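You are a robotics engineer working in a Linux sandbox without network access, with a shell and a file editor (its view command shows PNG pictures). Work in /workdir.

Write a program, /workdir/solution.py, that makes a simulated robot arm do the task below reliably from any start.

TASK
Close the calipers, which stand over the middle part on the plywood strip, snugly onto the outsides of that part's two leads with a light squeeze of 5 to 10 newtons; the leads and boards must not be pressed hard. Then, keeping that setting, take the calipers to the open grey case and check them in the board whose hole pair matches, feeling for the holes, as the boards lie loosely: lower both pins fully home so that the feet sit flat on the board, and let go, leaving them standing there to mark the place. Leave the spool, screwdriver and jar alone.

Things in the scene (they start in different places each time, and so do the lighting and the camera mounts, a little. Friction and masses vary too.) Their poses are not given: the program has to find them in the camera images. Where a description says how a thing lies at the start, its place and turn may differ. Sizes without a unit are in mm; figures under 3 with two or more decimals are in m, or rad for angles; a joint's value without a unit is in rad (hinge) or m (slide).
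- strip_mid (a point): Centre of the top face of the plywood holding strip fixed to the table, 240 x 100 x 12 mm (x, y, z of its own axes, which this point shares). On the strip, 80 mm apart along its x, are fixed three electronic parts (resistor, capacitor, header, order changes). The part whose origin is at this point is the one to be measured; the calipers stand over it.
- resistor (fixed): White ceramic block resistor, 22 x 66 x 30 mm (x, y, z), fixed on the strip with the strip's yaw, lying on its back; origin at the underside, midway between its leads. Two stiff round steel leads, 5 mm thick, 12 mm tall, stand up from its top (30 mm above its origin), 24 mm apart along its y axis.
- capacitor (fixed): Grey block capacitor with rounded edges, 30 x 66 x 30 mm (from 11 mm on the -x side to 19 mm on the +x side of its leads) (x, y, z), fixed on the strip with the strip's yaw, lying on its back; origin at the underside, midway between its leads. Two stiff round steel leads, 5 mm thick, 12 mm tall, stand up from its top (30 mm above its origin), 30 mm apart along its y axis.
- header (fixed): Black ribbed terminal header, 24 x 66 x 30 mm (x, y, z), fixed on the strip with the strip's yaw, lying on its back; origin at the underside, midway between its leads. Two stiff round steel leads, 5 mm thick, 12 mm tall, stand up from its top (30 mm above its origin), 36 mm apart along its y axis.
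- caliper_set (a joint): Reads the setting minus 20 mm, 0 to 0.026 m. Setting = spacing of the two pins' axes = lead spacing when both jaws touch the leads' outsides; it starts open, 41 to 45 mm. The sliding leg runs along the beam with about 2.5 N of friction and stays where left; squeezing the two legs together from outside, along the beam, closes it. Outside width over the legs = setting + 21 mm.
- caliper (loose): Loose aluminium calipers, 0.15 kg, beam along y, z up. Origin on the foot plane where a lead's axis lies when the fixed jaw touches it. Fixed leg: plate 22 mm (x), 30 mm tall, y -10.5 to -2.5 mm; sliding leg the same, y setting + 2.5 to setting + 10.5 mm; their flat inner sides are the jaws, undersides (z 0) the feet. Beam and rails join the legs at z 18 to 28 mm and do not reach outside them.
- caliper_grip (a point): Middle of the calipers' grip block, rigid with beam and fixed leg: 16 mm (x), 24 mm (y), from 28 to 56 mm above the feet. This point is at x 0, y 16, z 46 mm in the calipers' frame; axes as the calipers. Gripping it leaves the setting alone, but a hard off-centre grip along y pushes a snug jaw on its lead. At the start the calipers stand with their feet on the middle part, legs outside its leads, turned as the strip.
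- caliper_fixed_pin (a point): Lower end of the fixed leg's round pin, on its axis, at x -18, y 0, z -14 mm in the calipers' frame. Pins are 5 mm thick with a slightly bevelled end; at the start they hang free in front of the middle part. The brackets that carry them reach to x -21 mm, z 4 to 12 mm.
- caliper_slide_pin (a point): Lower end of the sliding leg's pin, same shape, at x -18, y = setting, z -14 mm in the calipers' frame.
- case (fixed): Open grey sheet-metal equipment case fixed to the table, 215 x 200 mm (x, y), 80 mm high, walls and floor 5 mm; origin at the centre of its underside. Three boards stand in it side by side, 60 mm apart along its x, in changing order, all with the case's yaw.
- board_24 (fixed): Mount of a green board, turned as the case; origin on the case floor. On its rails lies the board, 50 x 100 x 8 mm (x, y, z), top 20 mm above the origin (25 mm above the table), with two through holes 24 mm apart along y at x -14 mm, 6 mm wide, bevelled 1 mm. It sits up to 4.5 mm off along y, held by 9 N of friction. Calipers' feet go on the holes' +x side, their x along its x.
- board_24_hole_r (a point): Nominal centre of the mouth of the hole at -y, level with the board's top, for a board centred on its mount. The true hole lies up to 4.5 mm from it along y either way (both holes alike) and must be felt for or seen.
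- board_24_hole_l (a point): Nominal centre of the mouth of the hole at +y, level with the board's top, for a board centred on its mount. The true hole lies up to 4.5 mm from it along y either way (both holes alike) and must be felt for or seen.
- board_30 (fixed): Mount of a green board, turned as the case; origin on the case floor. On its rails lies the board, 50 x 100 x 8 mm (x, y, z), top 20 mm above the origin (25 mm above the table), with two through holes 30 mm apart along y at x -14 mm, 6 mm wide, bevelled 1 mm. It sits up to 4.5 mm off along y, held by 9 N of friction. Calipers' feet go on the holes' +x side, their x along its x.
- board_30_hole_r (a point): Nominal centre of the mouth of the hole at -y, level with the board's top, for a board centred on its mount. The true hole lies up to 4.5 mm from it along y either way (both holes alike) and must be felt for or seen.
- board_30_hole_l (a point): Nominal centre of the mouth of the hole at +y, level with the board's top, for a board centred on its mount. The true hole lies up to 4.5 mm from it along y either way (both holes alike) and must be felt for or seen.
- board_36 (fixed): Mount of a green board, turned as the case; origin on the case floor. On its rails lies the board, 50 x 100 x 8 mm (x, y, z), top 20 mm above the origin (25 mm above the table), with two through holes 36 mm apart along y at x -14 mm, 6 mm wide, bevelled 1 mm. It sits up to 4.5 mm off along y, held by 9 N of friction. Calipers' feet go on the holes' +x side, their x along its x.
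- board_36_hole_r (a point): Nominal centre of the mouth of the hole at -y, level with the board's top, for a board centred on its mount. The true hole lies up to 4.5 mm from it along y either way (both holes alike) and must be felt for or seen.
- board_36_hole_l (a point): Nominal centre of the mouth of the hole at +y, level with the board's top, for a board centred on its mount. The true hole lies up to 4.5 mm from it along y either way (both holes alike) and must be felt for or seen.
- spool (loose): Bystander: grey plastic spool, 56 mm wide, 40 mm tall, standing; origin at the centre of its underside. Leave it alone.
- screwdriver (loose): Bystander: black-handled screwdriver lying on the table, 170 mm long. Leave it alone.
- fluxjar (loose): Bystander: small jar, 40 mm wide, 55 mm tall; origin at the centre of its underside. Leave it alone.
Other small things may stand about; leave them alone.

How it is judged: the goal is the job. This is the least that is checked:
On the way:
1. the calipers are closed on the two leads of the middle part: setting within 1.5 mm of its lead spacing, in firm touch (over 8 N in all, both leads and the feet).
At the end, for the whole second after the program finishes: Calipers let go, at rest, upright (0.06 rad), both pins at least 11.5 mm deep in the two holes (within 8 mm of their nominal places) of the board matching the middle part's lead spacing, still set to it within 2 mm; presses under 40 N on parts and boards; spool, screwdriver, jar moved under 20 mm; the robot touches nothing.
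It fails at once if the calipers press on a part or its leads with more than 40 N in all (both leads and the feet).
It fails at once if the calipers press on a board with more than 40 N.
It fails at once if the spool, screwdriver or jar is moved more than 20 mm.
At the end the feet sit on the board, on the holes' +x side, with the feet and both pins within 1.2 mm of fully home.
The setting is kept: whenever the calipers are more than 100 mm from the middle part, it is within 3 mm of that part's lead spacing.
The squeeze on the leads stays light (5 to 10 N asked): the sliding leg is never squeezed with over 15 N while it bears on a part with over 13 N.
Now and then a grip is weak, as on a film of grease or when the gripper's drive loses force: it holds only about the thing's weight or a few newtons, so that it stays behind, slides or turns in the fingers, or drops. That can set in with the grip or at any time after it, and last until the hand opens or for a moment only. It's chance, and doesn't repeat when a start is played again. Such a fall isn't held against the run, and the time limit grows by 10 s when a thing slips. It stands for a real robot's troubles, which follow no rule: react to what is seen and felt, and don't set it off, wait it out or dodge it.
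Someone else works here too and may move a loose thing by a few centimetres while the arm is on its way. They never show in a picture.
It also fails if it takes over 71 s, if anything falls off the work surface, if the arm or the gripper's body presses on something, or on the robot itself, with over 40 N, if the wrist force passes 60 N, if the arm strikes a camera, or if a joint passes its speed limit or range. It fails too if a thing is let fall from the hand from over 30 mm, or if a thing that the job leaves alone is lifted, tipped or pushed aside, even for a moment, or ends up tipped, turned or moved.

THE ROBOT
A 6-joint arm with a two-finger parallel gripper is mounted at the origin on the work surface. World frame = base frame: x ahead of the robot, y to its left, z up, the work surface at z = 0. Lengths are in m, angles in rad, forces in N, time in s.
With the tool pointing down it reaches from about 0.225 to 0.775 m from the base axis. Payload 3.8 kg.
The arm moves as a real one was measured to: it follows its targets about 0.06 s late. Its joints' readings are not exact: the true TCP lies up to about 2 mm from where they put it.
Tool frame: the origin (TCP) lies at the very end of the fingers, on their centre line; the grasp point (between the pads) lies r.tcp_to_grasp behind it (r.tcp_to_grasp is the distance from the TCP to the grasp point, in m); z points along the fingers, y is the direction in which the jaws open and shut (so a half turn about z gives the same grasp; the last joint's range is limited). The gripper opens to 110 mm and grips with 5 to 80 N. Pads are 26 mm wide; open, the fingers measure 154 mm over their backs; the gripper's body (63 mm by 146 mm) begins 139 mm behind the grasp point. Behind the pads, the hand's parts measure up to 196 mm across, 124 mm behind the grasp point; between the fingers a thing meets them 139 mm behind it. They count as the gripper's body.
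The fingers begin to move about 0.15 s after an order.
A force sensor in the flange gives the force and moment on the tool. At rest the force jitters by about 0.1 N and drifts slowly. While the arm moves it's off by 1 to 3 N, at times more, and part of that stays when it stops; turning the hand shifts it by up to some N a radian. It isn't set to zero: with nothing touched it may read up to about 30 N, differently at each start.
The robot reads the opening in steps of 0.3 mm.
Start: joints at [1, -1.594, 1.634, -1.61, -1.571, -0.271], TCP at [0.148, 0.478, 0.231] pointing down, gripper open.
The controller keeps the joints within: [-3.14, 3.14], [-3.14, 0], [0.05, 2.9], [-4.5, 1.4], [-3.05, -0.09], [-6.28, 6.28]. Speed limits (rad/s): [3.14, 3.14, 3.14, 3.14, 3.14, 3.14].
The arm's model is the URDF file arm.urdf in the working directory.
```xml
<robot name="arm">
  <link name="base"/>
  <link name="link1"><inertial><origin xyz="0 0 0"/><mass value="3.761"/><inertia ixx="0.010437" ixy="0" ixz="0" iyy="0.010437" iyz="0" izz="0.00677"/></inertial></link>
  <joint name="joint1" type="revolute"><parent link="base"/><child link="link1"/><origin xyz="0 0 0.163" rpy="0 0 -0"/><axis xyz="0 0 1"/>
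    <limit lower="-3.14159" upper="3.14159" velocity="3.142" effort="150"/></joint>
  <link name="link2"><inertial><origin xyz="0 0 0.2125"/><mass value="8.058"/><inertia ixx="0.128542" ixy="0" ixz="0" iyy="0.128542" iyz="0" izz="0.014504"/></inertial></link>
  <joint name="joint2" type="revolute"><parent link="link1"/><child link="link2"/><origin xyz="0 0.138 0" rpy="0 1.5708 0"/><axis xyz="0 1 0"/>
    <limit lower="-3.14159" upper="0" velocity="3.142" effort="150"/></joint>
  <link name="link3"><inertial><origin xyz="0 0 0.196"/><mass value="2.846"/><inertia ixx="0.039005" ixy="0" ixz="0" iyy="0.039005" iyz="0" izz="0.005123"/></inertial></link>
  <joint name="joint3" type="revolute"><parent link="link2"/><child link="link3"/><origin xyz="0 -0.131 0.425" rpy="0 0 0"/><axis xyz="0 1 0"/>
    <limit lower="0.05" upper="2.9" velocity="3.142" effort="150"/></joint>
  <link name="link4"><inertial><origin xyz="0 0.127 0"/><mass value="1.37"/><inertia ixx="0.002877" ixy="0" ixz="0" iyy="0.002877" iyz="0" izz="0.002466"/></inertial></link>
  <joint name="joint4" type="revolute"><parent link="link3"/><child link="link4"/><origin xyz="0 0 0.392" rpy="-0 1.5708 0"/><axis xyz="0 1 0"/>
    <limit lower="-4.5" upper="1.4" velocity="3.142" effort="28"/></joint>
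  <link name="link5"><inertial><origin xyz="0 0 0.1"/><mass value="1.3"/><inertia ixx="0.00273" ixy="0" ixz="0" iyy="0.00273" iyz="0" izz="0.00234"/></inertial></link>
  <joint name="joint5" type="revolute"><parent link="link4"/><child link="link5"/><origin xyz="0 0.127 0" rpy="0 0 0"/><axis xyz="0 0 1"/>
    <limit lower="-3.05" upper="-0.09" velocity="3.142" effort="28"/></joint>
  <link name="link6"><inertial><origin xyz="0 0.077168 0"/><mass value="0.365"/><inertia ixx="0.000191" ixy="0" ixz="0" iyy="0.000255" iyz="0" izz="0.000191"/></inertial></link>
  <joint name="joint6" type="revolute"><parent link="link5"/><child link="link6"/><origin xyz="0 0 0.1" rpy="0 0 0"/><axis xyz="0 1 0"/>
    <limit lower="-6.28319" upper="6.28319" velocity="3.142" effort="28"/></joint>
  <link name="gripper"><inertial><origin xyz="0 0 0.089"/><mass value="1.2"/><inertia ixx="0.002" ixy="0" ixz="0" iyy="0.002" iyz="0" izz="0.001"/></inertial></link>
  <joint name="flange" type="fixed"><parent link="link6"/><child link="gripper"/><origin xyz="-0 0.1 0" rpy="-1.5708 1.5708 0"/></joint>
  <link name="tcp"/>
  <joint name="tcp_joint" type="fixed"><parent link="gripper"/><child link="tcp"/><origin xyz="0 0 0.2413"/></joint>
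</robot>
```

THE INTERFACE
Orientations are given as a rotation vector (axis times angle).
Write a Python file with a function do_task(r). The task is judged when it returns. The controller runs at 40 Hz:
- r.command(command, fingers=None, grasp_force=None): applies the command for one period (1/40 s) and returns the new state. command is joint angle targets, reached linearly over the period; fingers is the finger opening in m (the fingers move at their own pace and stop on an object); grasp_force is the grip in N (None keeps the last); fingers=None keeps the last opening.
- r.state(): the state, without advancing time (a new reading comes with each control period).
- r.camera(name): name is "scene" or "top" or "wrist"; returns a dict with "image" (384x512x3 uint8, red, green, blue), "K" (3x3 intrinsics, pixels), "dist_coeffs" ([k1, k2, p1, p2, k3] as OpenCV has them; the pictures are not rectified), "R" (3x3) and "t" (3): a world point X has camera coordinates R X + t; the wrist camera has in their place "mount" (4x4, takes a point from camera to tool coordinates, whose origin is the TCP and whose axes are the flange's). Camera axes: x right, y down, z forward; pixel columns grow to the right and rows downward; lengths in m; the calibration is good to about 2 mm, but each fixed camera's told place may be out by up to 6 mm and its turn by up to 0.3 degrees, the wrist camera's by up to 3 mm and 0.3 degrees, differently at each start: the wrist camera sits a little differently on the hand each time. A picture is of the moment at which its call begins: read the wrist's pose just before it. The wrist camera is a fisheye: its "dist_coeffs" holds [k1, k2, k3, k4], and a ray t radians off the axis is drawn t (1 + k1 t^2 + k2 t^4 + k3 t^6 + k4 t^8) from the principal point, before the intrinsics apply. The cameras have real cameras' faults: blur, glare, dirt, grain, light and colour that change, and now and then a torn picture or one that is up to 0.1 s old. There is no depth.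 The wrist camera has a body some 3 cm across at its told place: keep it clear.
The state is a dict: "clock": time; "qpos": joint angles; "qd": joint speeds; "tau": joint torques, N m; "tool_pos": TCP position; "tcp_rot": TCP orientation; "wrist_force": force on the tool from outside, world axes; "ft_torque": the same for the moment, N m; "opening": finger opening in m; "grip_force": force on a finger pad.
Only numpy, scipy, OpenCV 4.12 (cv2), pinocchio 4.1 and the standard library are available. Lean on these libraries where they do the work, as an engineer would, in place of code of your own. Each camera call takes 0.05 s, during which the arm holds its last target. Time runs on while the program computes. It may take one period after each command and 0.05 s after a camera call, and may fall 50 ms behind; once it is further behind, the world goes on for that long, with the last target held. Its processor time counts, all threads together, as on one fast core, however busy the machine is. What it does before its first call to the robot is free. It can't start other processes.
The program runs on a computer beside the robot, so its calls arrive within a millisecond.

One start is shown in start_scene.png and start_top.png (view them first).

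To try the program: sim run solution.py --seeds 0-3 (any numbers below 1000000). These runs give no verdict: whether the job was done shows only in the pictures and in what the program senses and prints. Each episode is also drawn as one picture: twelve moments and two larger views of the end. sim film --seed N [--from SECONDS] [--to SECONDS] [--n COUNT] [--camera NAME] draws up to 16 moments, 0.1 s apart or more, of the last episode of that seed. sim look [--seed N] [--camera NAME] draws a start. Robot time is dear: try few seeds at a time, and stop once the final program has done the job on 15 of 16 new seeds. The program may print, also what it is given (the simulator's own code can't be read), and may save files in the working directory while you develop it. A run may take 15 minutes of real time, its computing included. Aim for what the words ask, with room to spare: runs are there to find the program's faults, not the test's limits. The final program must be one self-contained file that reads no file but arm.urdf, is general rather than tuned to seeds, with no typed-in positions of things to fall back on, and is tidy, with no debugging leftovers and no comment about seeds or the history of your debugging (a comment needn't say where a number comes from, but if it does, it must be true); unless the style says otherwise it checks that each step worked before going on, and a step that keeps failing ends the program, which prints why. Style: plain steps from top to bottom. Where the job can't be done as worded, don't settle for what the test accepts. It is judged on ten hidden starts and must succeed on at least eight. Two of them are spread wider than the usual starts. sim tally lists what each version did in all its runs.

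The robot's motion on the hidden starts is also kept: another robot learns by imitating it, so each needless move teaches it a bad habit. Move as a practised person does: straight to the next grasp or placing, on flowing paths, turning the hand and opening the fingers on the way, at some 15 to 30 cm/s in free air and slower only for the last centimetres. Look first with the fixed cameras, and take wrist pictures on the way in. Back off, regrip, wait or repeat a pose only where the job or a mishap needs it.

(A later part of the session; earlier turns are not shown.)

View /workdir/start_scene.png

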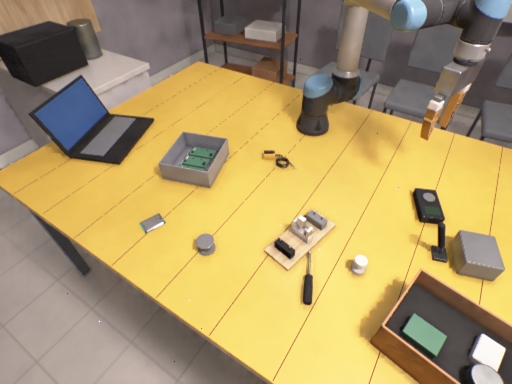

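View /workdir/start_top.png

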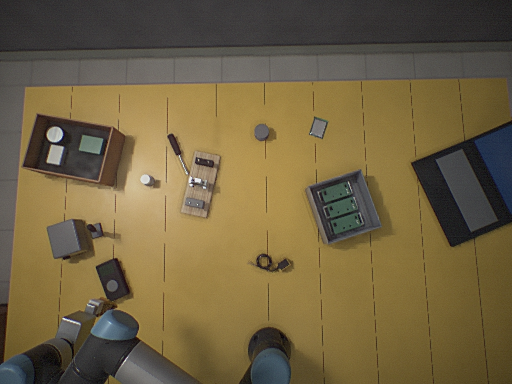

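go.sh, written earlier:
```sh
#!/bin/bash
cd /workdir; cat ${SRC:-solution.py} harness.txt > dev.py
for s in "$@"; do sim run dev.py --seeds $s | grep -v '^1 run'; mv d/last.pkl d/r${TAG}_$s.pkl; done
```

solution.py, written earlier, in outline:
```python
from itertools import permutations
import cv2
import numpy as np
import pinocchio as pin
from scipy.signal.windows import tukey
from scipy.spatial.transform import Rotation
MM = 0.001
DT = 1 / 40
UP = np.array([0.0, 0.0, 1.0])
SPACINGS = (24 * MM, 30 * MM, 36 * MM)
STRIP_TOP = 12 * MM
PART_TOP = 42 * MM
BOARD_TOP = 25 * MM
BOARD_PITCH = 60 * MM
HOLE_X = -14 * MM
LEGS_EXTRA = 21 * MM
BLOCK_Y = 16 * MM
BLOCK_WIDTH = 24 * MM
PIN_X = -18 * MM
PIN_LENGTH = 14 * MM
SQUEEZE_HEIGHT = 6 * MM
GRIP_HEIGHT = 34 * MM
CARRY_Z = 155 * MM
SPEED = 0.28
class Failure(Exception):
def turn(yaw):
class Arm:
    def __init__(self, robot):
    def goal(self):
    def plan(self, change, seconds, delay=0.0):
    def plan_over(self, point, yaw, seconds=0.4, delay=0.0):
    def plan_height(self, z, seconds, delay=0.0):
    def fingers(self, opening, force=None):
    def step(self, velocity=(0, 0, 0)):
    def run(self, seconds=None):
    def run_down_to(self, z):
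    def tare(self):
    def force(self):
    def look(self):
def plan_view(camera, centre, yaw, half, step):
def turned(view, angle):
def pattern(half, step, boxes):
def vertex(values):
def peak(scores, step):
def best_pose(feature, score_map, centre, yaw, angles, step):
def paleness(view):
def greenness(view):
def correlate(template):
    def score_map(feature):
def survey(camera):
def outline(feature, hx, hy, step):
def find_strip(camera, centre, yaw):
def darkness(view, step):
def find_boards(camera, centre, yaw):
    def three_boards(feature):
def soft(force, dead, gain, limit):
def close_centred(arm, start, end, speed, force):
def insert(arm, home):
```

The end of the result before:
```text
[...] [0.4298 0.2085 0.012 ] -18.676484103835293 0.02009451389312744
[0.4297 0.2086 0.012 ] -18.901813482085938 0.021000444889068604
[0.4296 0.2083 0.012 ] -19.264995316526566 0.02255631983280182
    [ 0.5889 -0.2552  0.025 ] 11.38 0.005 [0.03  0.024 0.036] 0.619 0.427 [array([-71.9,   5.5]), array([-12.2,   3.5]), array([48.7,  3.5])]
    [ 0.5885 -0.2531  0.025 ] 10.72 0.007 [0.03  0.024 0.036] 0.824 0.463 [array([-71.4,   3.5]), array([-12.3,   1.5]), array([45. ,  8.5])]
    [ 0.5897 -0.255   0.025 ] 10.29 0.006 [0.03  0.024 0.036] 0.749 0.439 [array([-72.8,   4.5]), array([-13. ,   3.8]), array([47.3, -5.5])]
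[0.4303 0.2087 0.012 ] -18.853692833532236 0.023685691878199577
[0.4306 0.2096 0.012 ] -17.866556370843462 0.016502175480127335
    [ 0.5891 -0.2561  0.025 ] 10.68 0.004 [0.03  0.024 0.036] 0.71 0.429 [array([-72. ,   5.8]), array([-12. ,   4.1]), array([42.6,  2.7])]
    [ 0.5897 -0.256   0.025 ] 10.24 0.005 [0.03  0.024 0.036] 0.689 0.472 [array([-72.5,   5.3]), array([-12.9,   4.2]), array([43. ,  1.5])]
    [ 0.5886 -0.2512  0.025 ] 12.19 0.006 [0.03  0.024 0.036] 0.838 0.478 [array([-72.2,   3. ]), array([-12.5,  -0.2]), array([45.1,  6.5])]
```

```bash
cd /workdir; ./go.sh 1 2 3 4
```

```text
seed 1: ran (15.02 s)
  peaks (forces smoothed over 0.04 s; joint_speed as a share of its limit): {'wrist_N': 5.39, 'joint_speed': 0.62}
  printed:
    top [0.5024 0.2076 0.012 ] 18.107355087994158 [ 0.5963 -0.0929  0.025 ] 22.72346689259062 [0.928 0.732 0.034 0.018] (0.024, 0.036000000000000004, 0.03) 0.15
    wrist strip [0.5105 0.2019 0.012 ] 18.23047040215498 0.026279393583536148
    width 0.055943999999999994 8.496856391429901 [-0.      0.0003  0.036 ]
    grip 0.021608 45.00021774809284
    wrist case [ 0.5409 -0.1276  0.025 ] 26.786603321780888 0.0034039418678730726 (0.036000000000000004, 0.024, 0.03) [0.01, 0.0, 0.04] 0.021608
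    wrist case [ 0.6379 -0.058   0.025 ] 20.786603321780884 0.00440612668171525 (0.03, 0.024, 0.036000000000000004) [0.01, 0.16, 0.0] 0.021608
    in [ -0.16   0.06 -16.43] 0.0035667717042234467 [-2.0114  0.1524  4.2142]
seed 1 drawn, picture: /workdir/pics/film_12_1.png
seed 2: ran (20.45 s)
  peaks (forces smoothed over 0.04 s; joint_speed as a share of its limit): {'wrist_N': 4.62, 'joint_speed': 0.48}
  printed:
    top [0.528  0.1903 0.012 ] -16.273184923394467 [ 0.6267 -0.1525  0.025 ] 25.765059249030053 [0.914 0.782 0.036 0.018] (0.024, 0.03, 0.036000000000000004) 0.15
    wrist strip [0.5246 0.1929 0.012 ] -16.17313938958654 0.021315837278962135
    width 0.043808 8.499176949262619 [ 0.     -0.0021  0.036 ]
    grip 0.023087999999999997 6.419734284281731
    wrist case [ 0.5579 -0.1789  0.025 ] 25.680767059350835 0.002358416561037302 (0.024, 0.036000000000000004, 0.03) [0.02, 0.08, 0.0] 0.010064
    wrist case [ 0.555  -0.1766  0.025 ] 26.103420143375654 0.0014181399019435048 (0.024, 0.03, 0.036000000000000004) [0.14, 0.03, 0.02] 0.010064
    touched -35.3
    in [ -0.     0.   -55.39] -0.03539391085985236 [-1.1476  0.3037  3.6544]
seed 2 drawn, picture: /workdir/pics/film_13_2.png
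seed 3: ran (27.37 s)
  peaks (forces smoothed over 0.04 s; joint_speed as a share of its limit): {'wrist_N': 5.51, 'joint_speed': 0.53}
  printed:
    top [0.5393 0.1961 0.012 ] 3.226770544881363 [ 0.6329 -0.1863  0.025 ] 14.443332437494517 [0.874 0.828 0.035 0.023] (0.03, 0.036000000000000004, 0.024) 0.15
    wrist strip [0.5378 0.2017 0.012 ] 3.3448383284298147 0.027970634400844574
    width 0.050024 8.499993651034856 [ 0.     -0.0009  0.036 ]
    grip 0.021608 45.00007747355994
    wrist case [ 0.5614 -0.197   0.025 ] 20.443332437494515 0.0036203861236572266 (0.03, 0.024, 0.036000000000000004) [0.3, 0.02, 0.08] 0.021608
    wrist case [ 0.6825 -0.1881  0.025 ] 16.171963391518002 0.002910557435825467 (0.024, 0.036000000000000004, 0.03) [0.06, -0.01, 0.04] 0.021608
    touched 13.9
    Traceback (most recent call last):
      File "/workdir/dev.py", line 386, in do_task
        try: _task(w)
             ~~~~~^^^
      File "/workdir/dev.py", line 364, in do_task
        insert(arm, home)
        ~~~~~~^^^^^^^^^^^
      File "/workdir/dev.py", line 302, in insert
        raise Failure("no hole")
    program.Failure: no hole
seed 3 drawn, picture: /workdir/pics/film_14_3.png
seed 4: ran (26.7 s)
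  peaks (forces smoothed over 0.04 s; joint_speed as a share of its limit): {'wrist_N': 5.73, 'joint_speed': 0.51}
  printed:
    top [0.5067 0.2858 0.012 ] -16.87837741075114 [ 0.5167 -0.1336  0.025 ] 26.384232203685897 [0.928 0.796 0.036 0.019] (0.03, 0.024, 0.036000000000000004) 0.15
    wrist strip [0.5073 0.2861 0.012 ] -16.706796093257637 0.033077437430620193
    width 0.055943999999999994 8.493902231566608 [ 0.     -0.0004  0.036 ]
    grip 0.021608 44.953657203004695
    wrist case [ 0.5638 -0.1029  0.025 ] 26.939084976435 0.0067884852178394794 (0.03, 0.024, 0.036000000000000004) [0.07, 0.02, -0.01] 0.01924
    wrist case [ 0.5149 -0.1468  0.025 ] 27.697059982059123 0.007338742259889841 (0.024, 0.036000000000000004, 0.03) [0.1, -0.0, -0.01] 0.01924
    touched 18.8
    Traceback (most recent call last):
      File "/workdir/dev.py", line 386, in do_task
        try: _task(w)
             ~~~~~^^^
      File "/workdir/dev.py", line 364, in do_task
        insert(arm, home)
        ~~~~~~^^^^^^^^^^^
      File "/workdir/dev.py", line 302, in insert
        raise Failure("no hole")
    program.Failure: no hole
seed 4 drawn, picture: /workdir/pics/film_15_4.png
```

```bash
cd /workdir; cat > show.py <<'E'
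import cv2,numpy as np,pickle,sys
rows=[]
for n in sys.argv[1:]:
    P,L=pickle.load(open(f'd/r{n}.pkl','rb'))
    I=[cv2.putText(cv2.resize(c['image'][145:235,215:295],None,fx=3,fy=3,interpolation=cv2.INTER_CUBIC),f"{n} {s['clock']:.1f}",(2,14),0,.5,(255,0,0)) for t,c,s in P if t=='wrist'][:8]
    I+=[I[0]*0]*(8-len(I)); rows.append(np.hstack(I))
cv2.imwrite('z.png',np.vstack(rows)[...,::-1])
E
python3 show.py _1 _2 _3 _4
cat > lg.py <<'E'
import numpy as np,pickle,sys
P,L=pickle.load(open(f'd/r{sys.argv[1]}.pkl','rb'))
t0,t1,k=float(sys.argv[2]),float(sys.argv[3]),int(sys.argv[4])
L=[l for l in L if t0<=l['clock']<=t1]
for l in L[::k]: print(f"{l['clock']:.2f}",(l['tool_pos']*1e3).round(1),(l['wrist_force']-L[0]['wrist_force']).round(1),(l['ft_torque']-L[0]['ft_torque']).round(2),round(l['opening']*1e3,1),round(l['grip_force'],1),l.get('grasp_force'))
E
python3 lg.py _2 5.5 8 3; echo; python3 lg.py _4 5.5 10.5 4
```

View /workdir/z.png

```text
5.55 [524.  190.8  48. ] [0. 0. 0.] [0. 0. 0.] 43.8 8.5 None
5.62 [524.  190.8  48. ] [0.  0.2 0.1] [-0.   -0.01  0.  ] 43.8 8.5 None
5.70 [524.  190.9  48. ] [0.2 0.9 0.3] [ 0.22 -0.05  0.01] 46.8 0.0 None
5.78 [524.  190.9  48. ] [ 0.1  0.8 -0.1] [ 0.21 -0.05  0.01] 52.4 0.0 None
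5.85 [523.9 190.9  48.9] [-0.2  0.5 -0.7] [ 0.21 -0.05  0.02] 53.6 0.0 None
5.92 [523.8 191.1  52.4] [-1.2  0.2 -0.5] [ 0.21 -0.03 -0.  ] 53.9 0.0 None
6.00 [524.1 191.6  57.8] [-0.3  0.6 -0.6] [ 0.2  -0.04  0.01] 53.9 0.0 None
6.08 [524.5 192.5  63.6] [-0.7  0.8  0.2] [ 0.21 -0.03  0.01] 53.9 0.0 None
6.15 [524.8 193.4  69.2] [-0.3  1.3 -0.3] [ 0.21 -0.04  0.01] 53.9 0.0 None
6.22 [525.1 194.3  73.9] [-0.1  0.9  0.6] [ 0.24 -0.04  0.01] 53.9 0.0 None
6.30 [525.3 194.8  76. ] [ 0.5  0.3 -0.2] [ 0.24 -0.06  0.01] 53.9 0.0 8
6.38 [525.2 194.8  76.1] [ 0.1  0.4 -0.6] [ 0.22 -0.05  0.01] 53.9 0.0 8
6.45 [525.2 194.8  76. ] [-0.1  0.3 -0.4] [ 0.23 -0.04  0.02] 50.9 0.0 8
6.53 [525.1 194.8  76. ] [-0.2  0.2 -0.6] [ 0.22 -0.04  0.01] 34.3 0.0 8
6.60 [525.1 194.8  76. ] [-0.4  0.1 -0.6] [ 0.22 -0.05  0.01] 26.6 0.0 8
6.67 [525.1 194.8  76. ] [ 0.   0.7 -0.7] [ 0.27 -0.07  0.01] 23.1 8.0 8
6.75 [525.1 194.8  76. ] [-0.   0.6 -0.6] [ 0.25 -0.08  0.01] 23.1 8.0 8
6.83 [525.1 194.8  76. ] [-0.3  0.3 -0.4] [ 0.22 -0.04  0.01] 21.6 45.0 45
6.90 [525.1 194.8  76. ] [-0.   0.6 -0.6] [ 0.28 -0.07  0.01] 23.1 7.6 45
7.03 [525.1 194.8  76. ] [ 0.1  0.9 -0.7] [ 0.27 -0.08  0.01] 23.1 6.2 45
7.10 [525.  194.8  76.2] [-0.2  0.8 -1.6] [ 0.33 -0.11  0.01] 23.1 6.2 45
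7.17 [524.9 194.8  78.2] [ 0.   1.7 -1.8] [ 0.4  -0.12  0.  ] 23.1 6.2 45
7.25 [524.9 194.8  83.5] [-0.8  1.1 -1.8] [ 0.39 -0.1  -0.01] 22.8 6.2 45
7.33 [524.9 194.8  91.9] [-0.8  1.3 -1.5] [ 0.31 -0.07  0.  ] 21.6 6.2 45
7.40 [525.1 194.8 101.7] [-0.6  0.9 -0.3] [ 0.2  -0.05  0.02] 14.2 0.0 45
7.47 [525.2 194.8 111.7] [-0.5  0.3 -0.1] [ 0.21 -0.05  0.02] 11.0 0.0 45
7.55 [525.2 194.6 121.6] [-0.4  0.8  0. ] [ 0.26 -0.04  0.  ] 10.1 0.0 45
7.62 [525.3 193.7 131.5] [-0.5  1.2 -0.3] [ 0.3  -0.03  0.  ] 10.1 0.0 45
7.70 [525.7 190.9 141.1] [-0.2  1.9 -0.4] [ 0.34 -0.02  0.  ] 10.1 0.0 45
7.78 [526.5 185.5 148.9] [-0.8  2.8  0. ] [ 0.36 -0.03 -0.  ] 10.1 0.0 45
7.85 [527.7 177.  153.6] [-1.3  1.5  0.5] [ 0.37 -0.02 -0.01] 10.1 0.0 45
7.92 [529.2 165.  155.1] [-1.1  1.8  0.7] [ 0.37 -0.03  0.01] 10.1 0.0 45
8.00 [531.1 150.  155.1] [-0.5  1.8  0.5] [ 0.34 -0.    0.  ] 10.1 0.0 45

5.50 [506.7 283.8  76.2] [0. 0. 0.] [0. 0. 0.] 66.0 0.0 8
5.60 [506.6 283.8  76. ] [-0.1  0.5 -0. ] [-0. -0.  0.] 56.8 0.0 8
5.70 [506.6 283.8  76. ] [-0.1  0.1 -0.1] [-0.01 -0.01  0.  ] 30.8 0.0 8
5.80 [506.6 283.8  76. ] [-0.1 -0.1 -0.3] [-0.    0.01  0.01] 23.1 8.0 8
5.90 [506.6 283.8  76. ] [ 0.  -0.2  0. ] [-0.07  0.   -0.01] 21.6 45.0 45
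6.00 [506.6 283.8  76. ] [-0.   0.1 -0.3] [-0.07  0.01 -0.  ] 21.6 45.0 45
6.15 [506.6 283.8  76. ] [-0.1  0.2 -0.3] [-0.07 -0.   -0.01] 21.6 45.0 45
6.25 [506.4 283.7  76.5] [ 0.1  0.5 -3.2] [ 0.19 -0.13  0.01] 21.6 45.0 45
6.35 [506.2 283.8  81.2] [-0.6 -0.1 -3.6] [ 0.26 -0.09  0.02] 21.6 45.0 45
6.45 [506.3 283.7  91.7] [ 0. -0. -3.] [-0.   -0.01  0.  ] 21.6 45.0 45
6.55 [506.5 283.8 104.9] [ 0.3 -0.3 -1.8] [-0.02 -0.    0.02] 21.6 45.0 45
6.65 [506.5 283.7 118.1] [-0.1 -0.3 -1.8] [0.   0.   0.01] 21.6 45.0 45
6.75 [506.7 282.8 131.3] [-0.4  0.5 -1.8] [0.07 0.01 0.01] 21.6 45.0 45
6.85 [507.4 279.2 143.8] [-0.4  0.8 -1.6] [0.13 0.02 0.01] 21.6 45.0 45
6.95 [508.9 271.1 152.3] [0.1 1.5 0. ] [0.17 0.04 0.01] 21.6 45.0 45
7.05 [511.2 257.6 154.9] [ 0.1  1.3 -0.9] [0.18 0.01 0.01] 21.6 45.0 45
7.15 [514.3 238.7 154.9] [ 0.1  0.2 -1.9] [0.14 0.02 0.  ] 21.6 45.0 45
7.25 [518.3 215.4 154.8] [ 0.2  1.  -2.1] [ 0.11  0.01 -0.01] 21.6 45.0 45
7.35 [522.9 189.2 154.9] [ 0.8  0.4 -1.5] [ 0.04 -0.   -0.  ] 21.6 45.0 45
7.45 [527.6 162.  154.9] [ 0.2  0.7 -2. ] [ 0.02 -0.02 -0.01] 21.6 45.0 45
7.60 [532.3 134.8 154.9] [ 0.8  3.  -0.8] [ 0.35  0.03 -0.01] 21.6 45.0 45
7.70 [536.9 107.9 154.9] [ 1.8  1.4 -1.4] [ 0.04 -0.02 -0.02] 21.6 45.0 45
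7.80 [541.6  80.6 154.9] [ 1.9  0.9 -2. ] [ 0.04 -0.03 -0.01] 21.6 45.0 45
7.90 [546.3  53.5 154.9] [ 1.6  2.4 -1.4] [ 0.05 -0.01 -0.01] 21.6 45.0 45
8.00 [551.   26.3 154.9] [ 0.7  2.9 -1.7] [ 0.07 -0.03 -0.02] 21.6 45.0 45
8.10 [555.7  -0.8 154.8] [ 0.9  0.8 -2.4] [ 0.05 -0.03 -0.02] 21.6 45.0 45
8.20 [560.3 -27.5 154.9] [ 1.7  0.8 -2. ] [-0.01 -0.06 -0.02] 21.0 25.0 45
8.30 [564.5 -52.  154.8] [ 1.7  2.2 -1. ] [-0.08 -0.05 -0.02] 19.5 45.1 45
8.40 [568.  -72.5 154.8] [ 0.8  1.7 -2.1] [-0.08 -0.07 -0.02] 19.2 45.0 45
8.50 [570.7 -87.8 154.8] [ 0.5  1.5 -1.9] [-0.09 -0.06 -0.02] 19.2 45.0 45
8.60 [572.3 -97.6 154.8] [ 1.3  1.2 -2.1] [-0.08 -0.05 -0.02] 19.2 45.0 45
8.70 [ 573.2 -102.7  154.8] [ 1.7  1.9 -1.8] [-0.03 -0.06 -0.02] 19.2 45.0 45
8.80 [ 573.5 -104.2  154.8] [ 1.6  2.2 -1.6] [ 0.04 -0.03 -0.02] 19.2 45.0 45
8.95 [ 573.8 -104.   154.6] [ 1.   1.8 -0.9] [ 0.    0.06 -0.02] 19.2 45.0 45
9.05 [ 575.9 -102.   151.6] [ 0.6  2.1 -0.3] [ 0.06 -0.01 -0.02] 19.2 45.0 45
9.15 [578.4 -99.1 144.6] [ 1.7  2.6 -0.6] [ 0.1  -0.04 -0.02] 19.2 45.0 45
9.25 [580.4 -96.8 136.7] [ 2.   2.4 -1.6] [ 0.16 -0.11 -0.02] 19.2 45.0 45
9.35 [580.7 -96.4 128.7] [ 1.2  2.4 -0.8] [ 0.08 -0.04 -0.01] 19.2 45.0 45
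9.45 [580.6 -96.4 121.6] [ 1.8  2.  -1.6] [ 0.06 -0.04 -0.01] 19.2 45.0 45
9.55 [580.5 -96.4 118. ] [ 1.8  2.3 -1.8] [ 0.08 -0.03 -0.02] 19.2 45.0 45
9.70 [579.  -97.9 117.5] [ 4.1  4.4 -0.7] [ 0.52 -0.55 -0.02] 19.2 45.0 45
9.80 [ 566.1 -109.6  114.3] [2.7 1.8 0. ] [ 0.16 -0.15 -0.01] 19.2 45.0 45
9.90 [ 548.2 -125.6  107. ] [-0.1  2.  -1.2] [ 0.07  0.02 -0.03] 19.2 45.0 45
10.00 [ 533.9 -138.2   98.7] [-1.9 -0.5 -1.4] [-0.36  0.51 -0.02] 19.2 45.0 45
10.10 [ 531.5 -140.4   90.5] [ 1.3  2.6 -1.7] [ 0.06 -0.01 -0.01] 19.2 45.0 45
10.20 [ 531.5 -140.2   82.9] [ 1.7  3.4 -1.9] [ 0.09 -0.04 -0.01] 19.2 45.0 45
10.30 [ 531.5 -140.    79.1] [ 1.1  2.3 -2.1] [ 0.07 -0.02 -0.02] 19.2 45.0 45
10.40 [ 531.6 -140.1   78.7] [ 1.2  2.5 -1.2] [ 0.07 -0.02 -0.02] 19.2 45.0 45
10.50 [ 531.7 -140.1   78.5] [ 1.   1.9 -1.2] [ 0.07 -0.01 -0.01] 19.2 45.0 45
```

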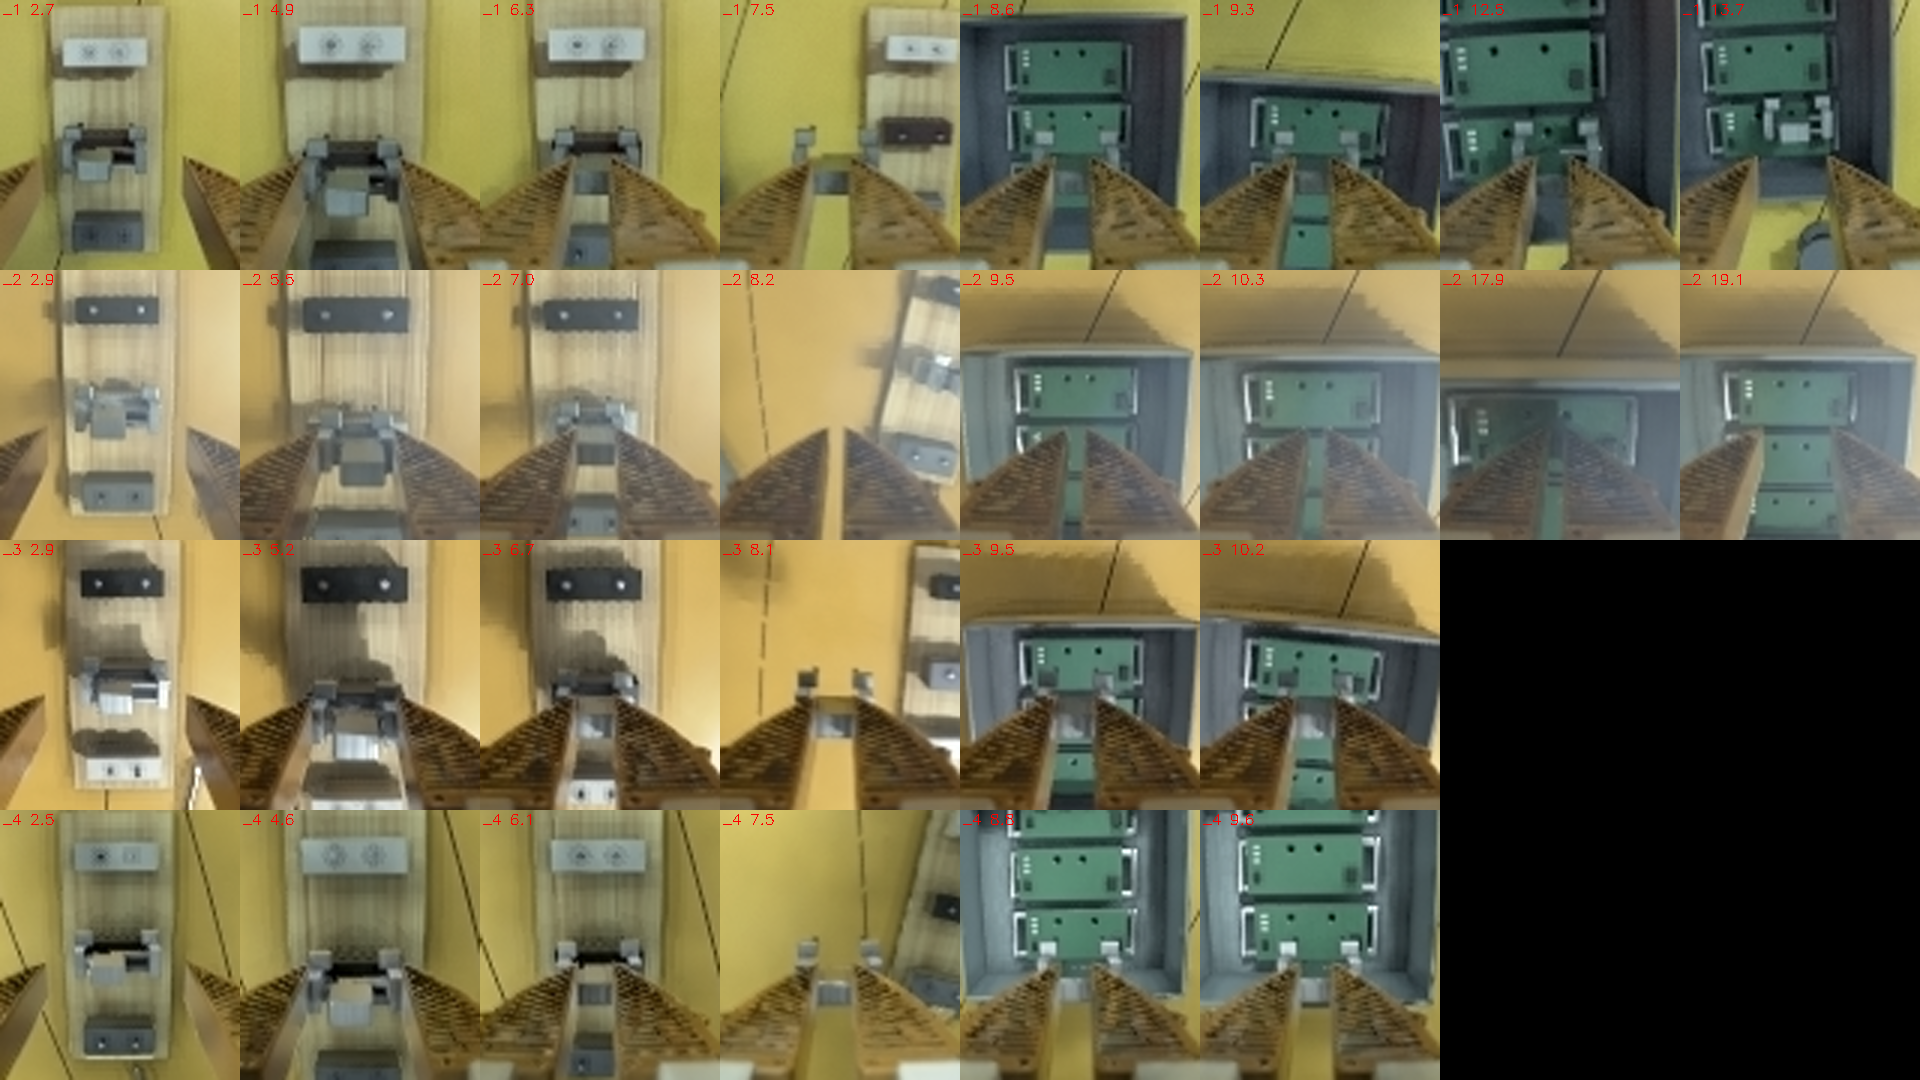

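```bash
cd /workdir; python3 lg.py _4 8.05 8.4 1;  python3 lg.py _2 6.8 7.4 1; python3 lg.py _3 11 14 3; cat > t2.py <<'E'
from solution import *
import pickle,sys
def cam(c,s):
    tool=np.eye(4);tool[:3,:3]=Rotation.from_rotvec(s['tcp_rot']).as_matrix();tool[:3,3]=s['tool_pos']
    T=np.linalg.inv(tool@c['mount']);return dict(c,R=T[:3,:3],t=T[:3,3],tool=tool,yaw=np.arctan2(tool[1,0],tool[0,0]),s=s)
def load(n):
    P,L=pickle.load(open(f'd/r{n}.pkl','rb'));return [cam(c,s) for t,c,s in P if t=='wrist'],[c for t,c,s in P if t=='top'],L
if __name__=='__main__':
  rows=[]
  sets=[load(n)[0][2:6] for n in ('_1','_3','_4')]+[[cam(c,s) for t,c,s in [pickle.load(open('d/p2.pkl','rb'))[0][i] for i in (2,4,5,6)]]]
  for W in sets:
    I=[]
    for c in W:
        v=plan_view(c,c['tool'][:3,3]+turn(c['yaw'])@[-.008,.002,-.022],c['yaw'],(.032,.04),.0002)
        v=(v-v.min())/(v.max()-v.min())*255
        I.append(v)
    rows.append(np.hstack(I))
  cv2.imwrite('z.png',np.vstack(rows)[...,::-1])
E
python3 t2.py
```

View /workdir/z.png

```text
8.05 [553.3  12.8 154.8] [0. 0. 0.] [0. 0. 0.] 21.6 45.0 45
8.07 [554.5   6.  154.8] [-0.6 -0.2 -1.1] [-0.01  0.01  0.  ] 21.6 45.0 45
8.10 [555.7  -0.8 154.8] [-0.6 -0.4 -1.1] [-0.01 -0.   -0.01] 21.6 45.0 45
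8.12 [556.9  -7.6 154.8] [-0.1  0.  -0.7] [-0.01 -0.01 -0.01] 21.6 45.0 45
8.15 [558.  -14.3 154.8] [-0.3 -0.6  0.2] [-0.01 -0.01 -0.01] 21.6 45.0 45
8.18 [559.2 -20.9 154.9] [-0.6 -0.6 -0.3] [-0.03 -0.   -0.  ] 21.6 45.0 45
8.20 [560.3 -27.5 154.9] [ 0.1 -0.3 -0.8] [-0.07 -0.03 -0.01] 21.0 25.0 45
8.22 [561.4 -33.9 154.8] [0.5 0.4 0.1] [-0.07 -0.02 -0.01] 21.9 15.7 45
8.25 [562.5 -40.1 154.9] [0.1 0.5 1. ] [-0.09 -0.    0.  ] 22.2 13.4 45
8.28 [563.5 -46.2 154.9] [-0.1  0.8  0.2] [-0.1  -0.   -0.02] 21.9 12.6 45
8.30 [564.5 -52.  154.8] [0.2 1.1 0.2] [-0.14 -0.03 -0.01] 19.5 45.1 45
8.32 [565.5 -57.5 154.8] [-0.   0.9 -0.5] [-0.11 -0.03 -0.02] 19.2 45.0 45
8.35 [566.4 -62.8 154.8] [-0.   0.8 -0.5] [-0.12 -0.04 -0.  ] 19.2 45.0 45
8.38 [567.2 -67.8 154.8] [-0.5  0.5 -0.7] [-0.14 -0.04 -0.01] 19.2 45.0 45
8.40 [568.  -72.5 154.8] [-0.8  0.6 -0.9] [-0.13 -0.04 -0.01] 19.2 45.0 45
6.80 [525.1 194.8  76. ] [0. 0. 0.] [0. 0. 0.] 21.6 45.0 45
6.83 [525.1 194.8  76. ] [-0.3 -0.1  0.3] [-0.01  0.   -0.  ] 21.6 45.0 45
6.85 [525.1 194.8  76. ] [ 0.1 -0.1  0.3] [ 0.03 -0.01 -0.  ] 21.0 25.0 45
6.88 [525.1 194.8  76. ] [-0.1 -0.1  0.2] [ 0.02 -0.02 -0.  ] 22.5 10.9 45
6.90 [525.1 194.8  76. ] [-0.   0.2  0. ] [ 0.05 -0.03 -0.  ] 23.1 7.6 45
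6.92 [525.1 194.8  76. ] [0.2 0.5 0.3] [ 0.05 -0.01  0.01] 23.1 6.7 45
6.95 [525.1 194.8  76. ] [ 0.1  0.1 -0.2] [ 0.04 -0.01  0.  ] 23.1 6.4 45
7.03 [525.1 194.8  76. ] [ 0.1  0.5 -0. ] [ 0.04 -0.04  0.  ] 23.1 6.2 45
7.05 [525.1 194.8  76. ] [ 0.1 -0.1 -0.2] [ 0.05 -0.06  0.01] 23.1 6.2 45
7.08 [525.1 194.8  76.1] [ 0.4  0.4 -0.8] [ 0.09 -0.08  0.01] 23.1 6.2 45
7.10 [525.  194.8  76.2] [-0.1  0.4 -0.9] [ 0.1  -0.07  0.01] 23.1 6.2 45
7.12 [525.  194.8  76.6] [ 0.3  0.7 -1. ] [ 0.14 -0.07  0.01] 23.1 6.2 45
7.15 [525.  194.8  77.3] [ 0.2  1.  -0.8] [ 0.16 -0.07 -0.01] 23.1 6.2 45
7.17 [524.9 194.8  78.2] [ 0.1  1.3 -1.1] [ 0.17 -0.08 -0.  ] 23.1 6.2 45
7.20 [524.9 194.8  79.6] [-0.5  0.8 -1.1] [ 0.18 -0.07 -0.02] 23.1 6.2 45
7.22 [524.9 194.8  81.4] [-0.3  1.  -1.5] [ 0.19 -0.06 -0.  ] 23.1 6.2 45
7.25 [524.9 194.8  83.5] [-0.8  0.7 -1.1] [ 0.17 -0.06 -0.02] 22.8 6.2 45
7.28 [524.9 194.8  86. ] [-0.1  0.  -0. ] [ 0.13 -0.05  0.01] 22.5 6.2 45
7.30 [524.9 194.8  88.8] [ 0.1  0.6 -0.7] [ 0.1  -0.04  0.  ] 22.2 6.2 45
7.33 [524.9 194.8  91.9] [-0.8  0.9 -0.8] [ 0.08 -0.03 -0.  ] 21.6 6.2 45
7.35 [525.  194.8  95.1] [-0.9  1.1 -0.6] [ 0.01 -0.01 -0.  ] 20.7 6.0 45
7.38 [525.  194.8  98.4] [-0.5  0.7  0.6] [-0.02 -0.01 -0.01] 16.9 0.0 45
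7.40 [525.1 194.8 101.7] [-0.6  0.5  0.4] [-0.02 -0.01  0.01] 14.2 0.0 45
11.00 [ 699.4 -181.9   78.4] [0. 0. 0.] [0. 0. 0.] 21.6 45.0 45
11.07 [ 699.5 -182.    78.4] [-1.1  0.   0.3] [-0.01  0.15 -0.01] 21.6 45.0 45
11.15 [ 699.5 -182.1   78.5] [-0.9 -0.3  0.9] [-0.01  0.16 -0.01] 21.6 45.0 45
11.22 [ 699.5 -182.1   78.1] [-1.2  0.1  0.8] [-0.01  0.15 -0.01] 21.6 45.0 45
11.30 [ 699.5 -182.1   77.6] [-1.2 -0.2  0.2] [-0.    0.16 -0.  ] 21.6 45.0 45
11.38 [ 699.5 -182.1   77. ] [-1.2  0.3  0.6] [-0.01  0.15 -0.  ] 21.6 45.0 45
11.45 [ 699.5 -182.1   76.4] [-1.4  0.5  0.5] [-0.01  0.16 -0.01] 21.6 45.0 45
11.53 [ 699.5 -182.1   75.8] [-1.2  0.1  0.4] [-0.01  0.16  0.  ] 21.6 45.0 45
11.60 [ 699.4 -182.1   75.3] [-1.4 -0.2  0.5] [ 0.    0.16 -0.  ] 21.6 45.0 45
11.68 [ 699.4 -182.1   74.7] [-1.4 -0.1  0.6] [-0.01  0.15  0.  ] 21.6 45.0 45
11.75 [ 699.4 -182.1   74.1] [-1.4 -0.1  0.4] [-0.01  0.15  0.01] 21.6 45.0 45
11.82 [ 699.4 -182.1   73.6] [-1.2 -0.   0.6] [-0.01  0.15 -0.01] 21.6 45.0 45
11.90 [ 699.5 -182.1   73.1] [-0.9  0.4  3.5] [ 0.17  0.11 -0.  ] 21.6 45.0 45
11.97 [ 699.6 -182.1   73. ] [-1.2  0.9  4.4] [ 0.27  0.27 -0.01] 21.6 45.0 45
12.05 [ 699.6 -182.1   73. ] [-1.4  0.7  4. ] [ 0.23  0.3  -0.01] 21.6 45.0 45
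12.12 [ 699.6 -182.1   73. ] [-1.5  0.8  4.1] [ 0.24  0.29 -0.  ] 21.6 45.0 45
12.20 [ 699.6 -182.1   73. ] [-1.6  0.8  4.1] [ 0.24  0.3  -0.01] 21.6 45.0 45
12.28 [ 699.7 -182.1   73. ] [-1.4  0.9  4.1] [ 0.24  0.37 -0.02] 21.6 45.0 45
12.35 [ 699.7 -182.    73. ] [-1.1 -0.1  4.3] [-0.14  0.29  0.01] 21.6 45.0 45
12.43 [ 699.4 -182.    73.1] [-0.5 -0.9  4.4] [-0.22 -0.01  0.  ] 21.6 45.0 45
12.50 [ 699.2 -182.2   73.1] [-0.6  0.5  4.2] [ 0.13 -0.03  0.  ] 21.6 45.0 45
12.57 [ 699.1 -182.5   73.1] [-0.7  1.2  4.5] [ 0.28  0.13 -0.  ] 21.6 45.0 45
12.65 [ 699.2 -182.9   73.1] [-1.3  0.8  4. ] [ 0.26  0.29 -0.01] 21.6 45.0 45
12.72 [ 699.5 -183.1   73. ] [-1.7  0.7  4.3] [ 0.19  0.43 -0.02] 21.6 45.0 45
12.80 [ 699.9 -183.2   73. ] [-2.   0.5  4.4] [ 0.1   0.51 -0.01] 21.6 45.0 45
12.88 [ 700.3 -183.3   73. ] [-2.2  0.3  4.2] [-0.03  0.5  -0.01] 21.6 45.0 45
12.95 [ 700.7 -183.1   73. ] [-1.7 -0.1  3.8] [-0.15  0.47  0.01] 21.6 45.0 45
13.03 [ 701.  -182.8   73. ] [-1.5 -0.4  4.4] [-0.25  0.42  0.01] 21.6 45.0 45
13.10 [ 701.2 -182.5   73. ] [-1.7 -0.6  4.4] [-0.29  0.35  0.02] 21.6 45.0 45
13.18 [ 701.3 -182.    73. ] [-1.1 -0.6  4.4] [-0.3   0.27  0.01] 21.6 45.0 45
13.25 [ 701.2 -181.6   73. ] [-1.  -0.9  4.3] [-0.29  0.18  0.02] 21.6 45.0 45
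13.32 [ 701.  -181.2   73. ] [-1.1 -0.3  4.3] [-0.27  0.1   0.01] 21.6 45.0 45
13.40 [ 700.7 -180.9   73.1] [-0.6 -0.6  4.3] [-0.23  0.03  0.  ] 21.6 45.0 45
13.47 [ 700.3 -180.6   73.1] [-0.6 -0.6  4.3] [-0.16 -0.04  0.  ] 21.6 45.0 45
13.55 [ 699.9 -180.5   73.1] [-0.2 -0.   4.4] [-0.11 -0.07  0.01] 21.6 45.0 45
13.62 [ 699.5 -180.4   73.1] [ 0.1 -0.2  4.3] [-0.03 -0.09  0.  ] 21.6 45.0 45
13.70 [ 699.1 -180.5   73.1] [0.1 0.3 4.7] [ 0.06 -0.11  0.  ] 21.6 45.0 45
13.78 [ 698.7 -180.6   73.1] [-0.4  0.2  4.7] [ 0.12 -0.06 -0.  ] 21.6 45.0 45
13.85 [ 698.3 -180.9   73.1] [-0.5  0.2  4.3] [ 0.15 -0.02 -0.01] 21.6 45.0 45
13.93 [ 698.  -181.2   73.1] [-0.4  1.   4.2] [ 0.22  0.05 -0.01] 21.6 45.0 45
14.00 [ 697.7 -181.6   73.1] [-0.9  1.1  4.8] [ 0.26  0.08 -0.01] 21.6 45.0 45
[ WARN:0@1.314] global loadsave.cpp:1063 imwrite_ Unsupported depth image for selected encoder is fallbacked to CV_8U.
```

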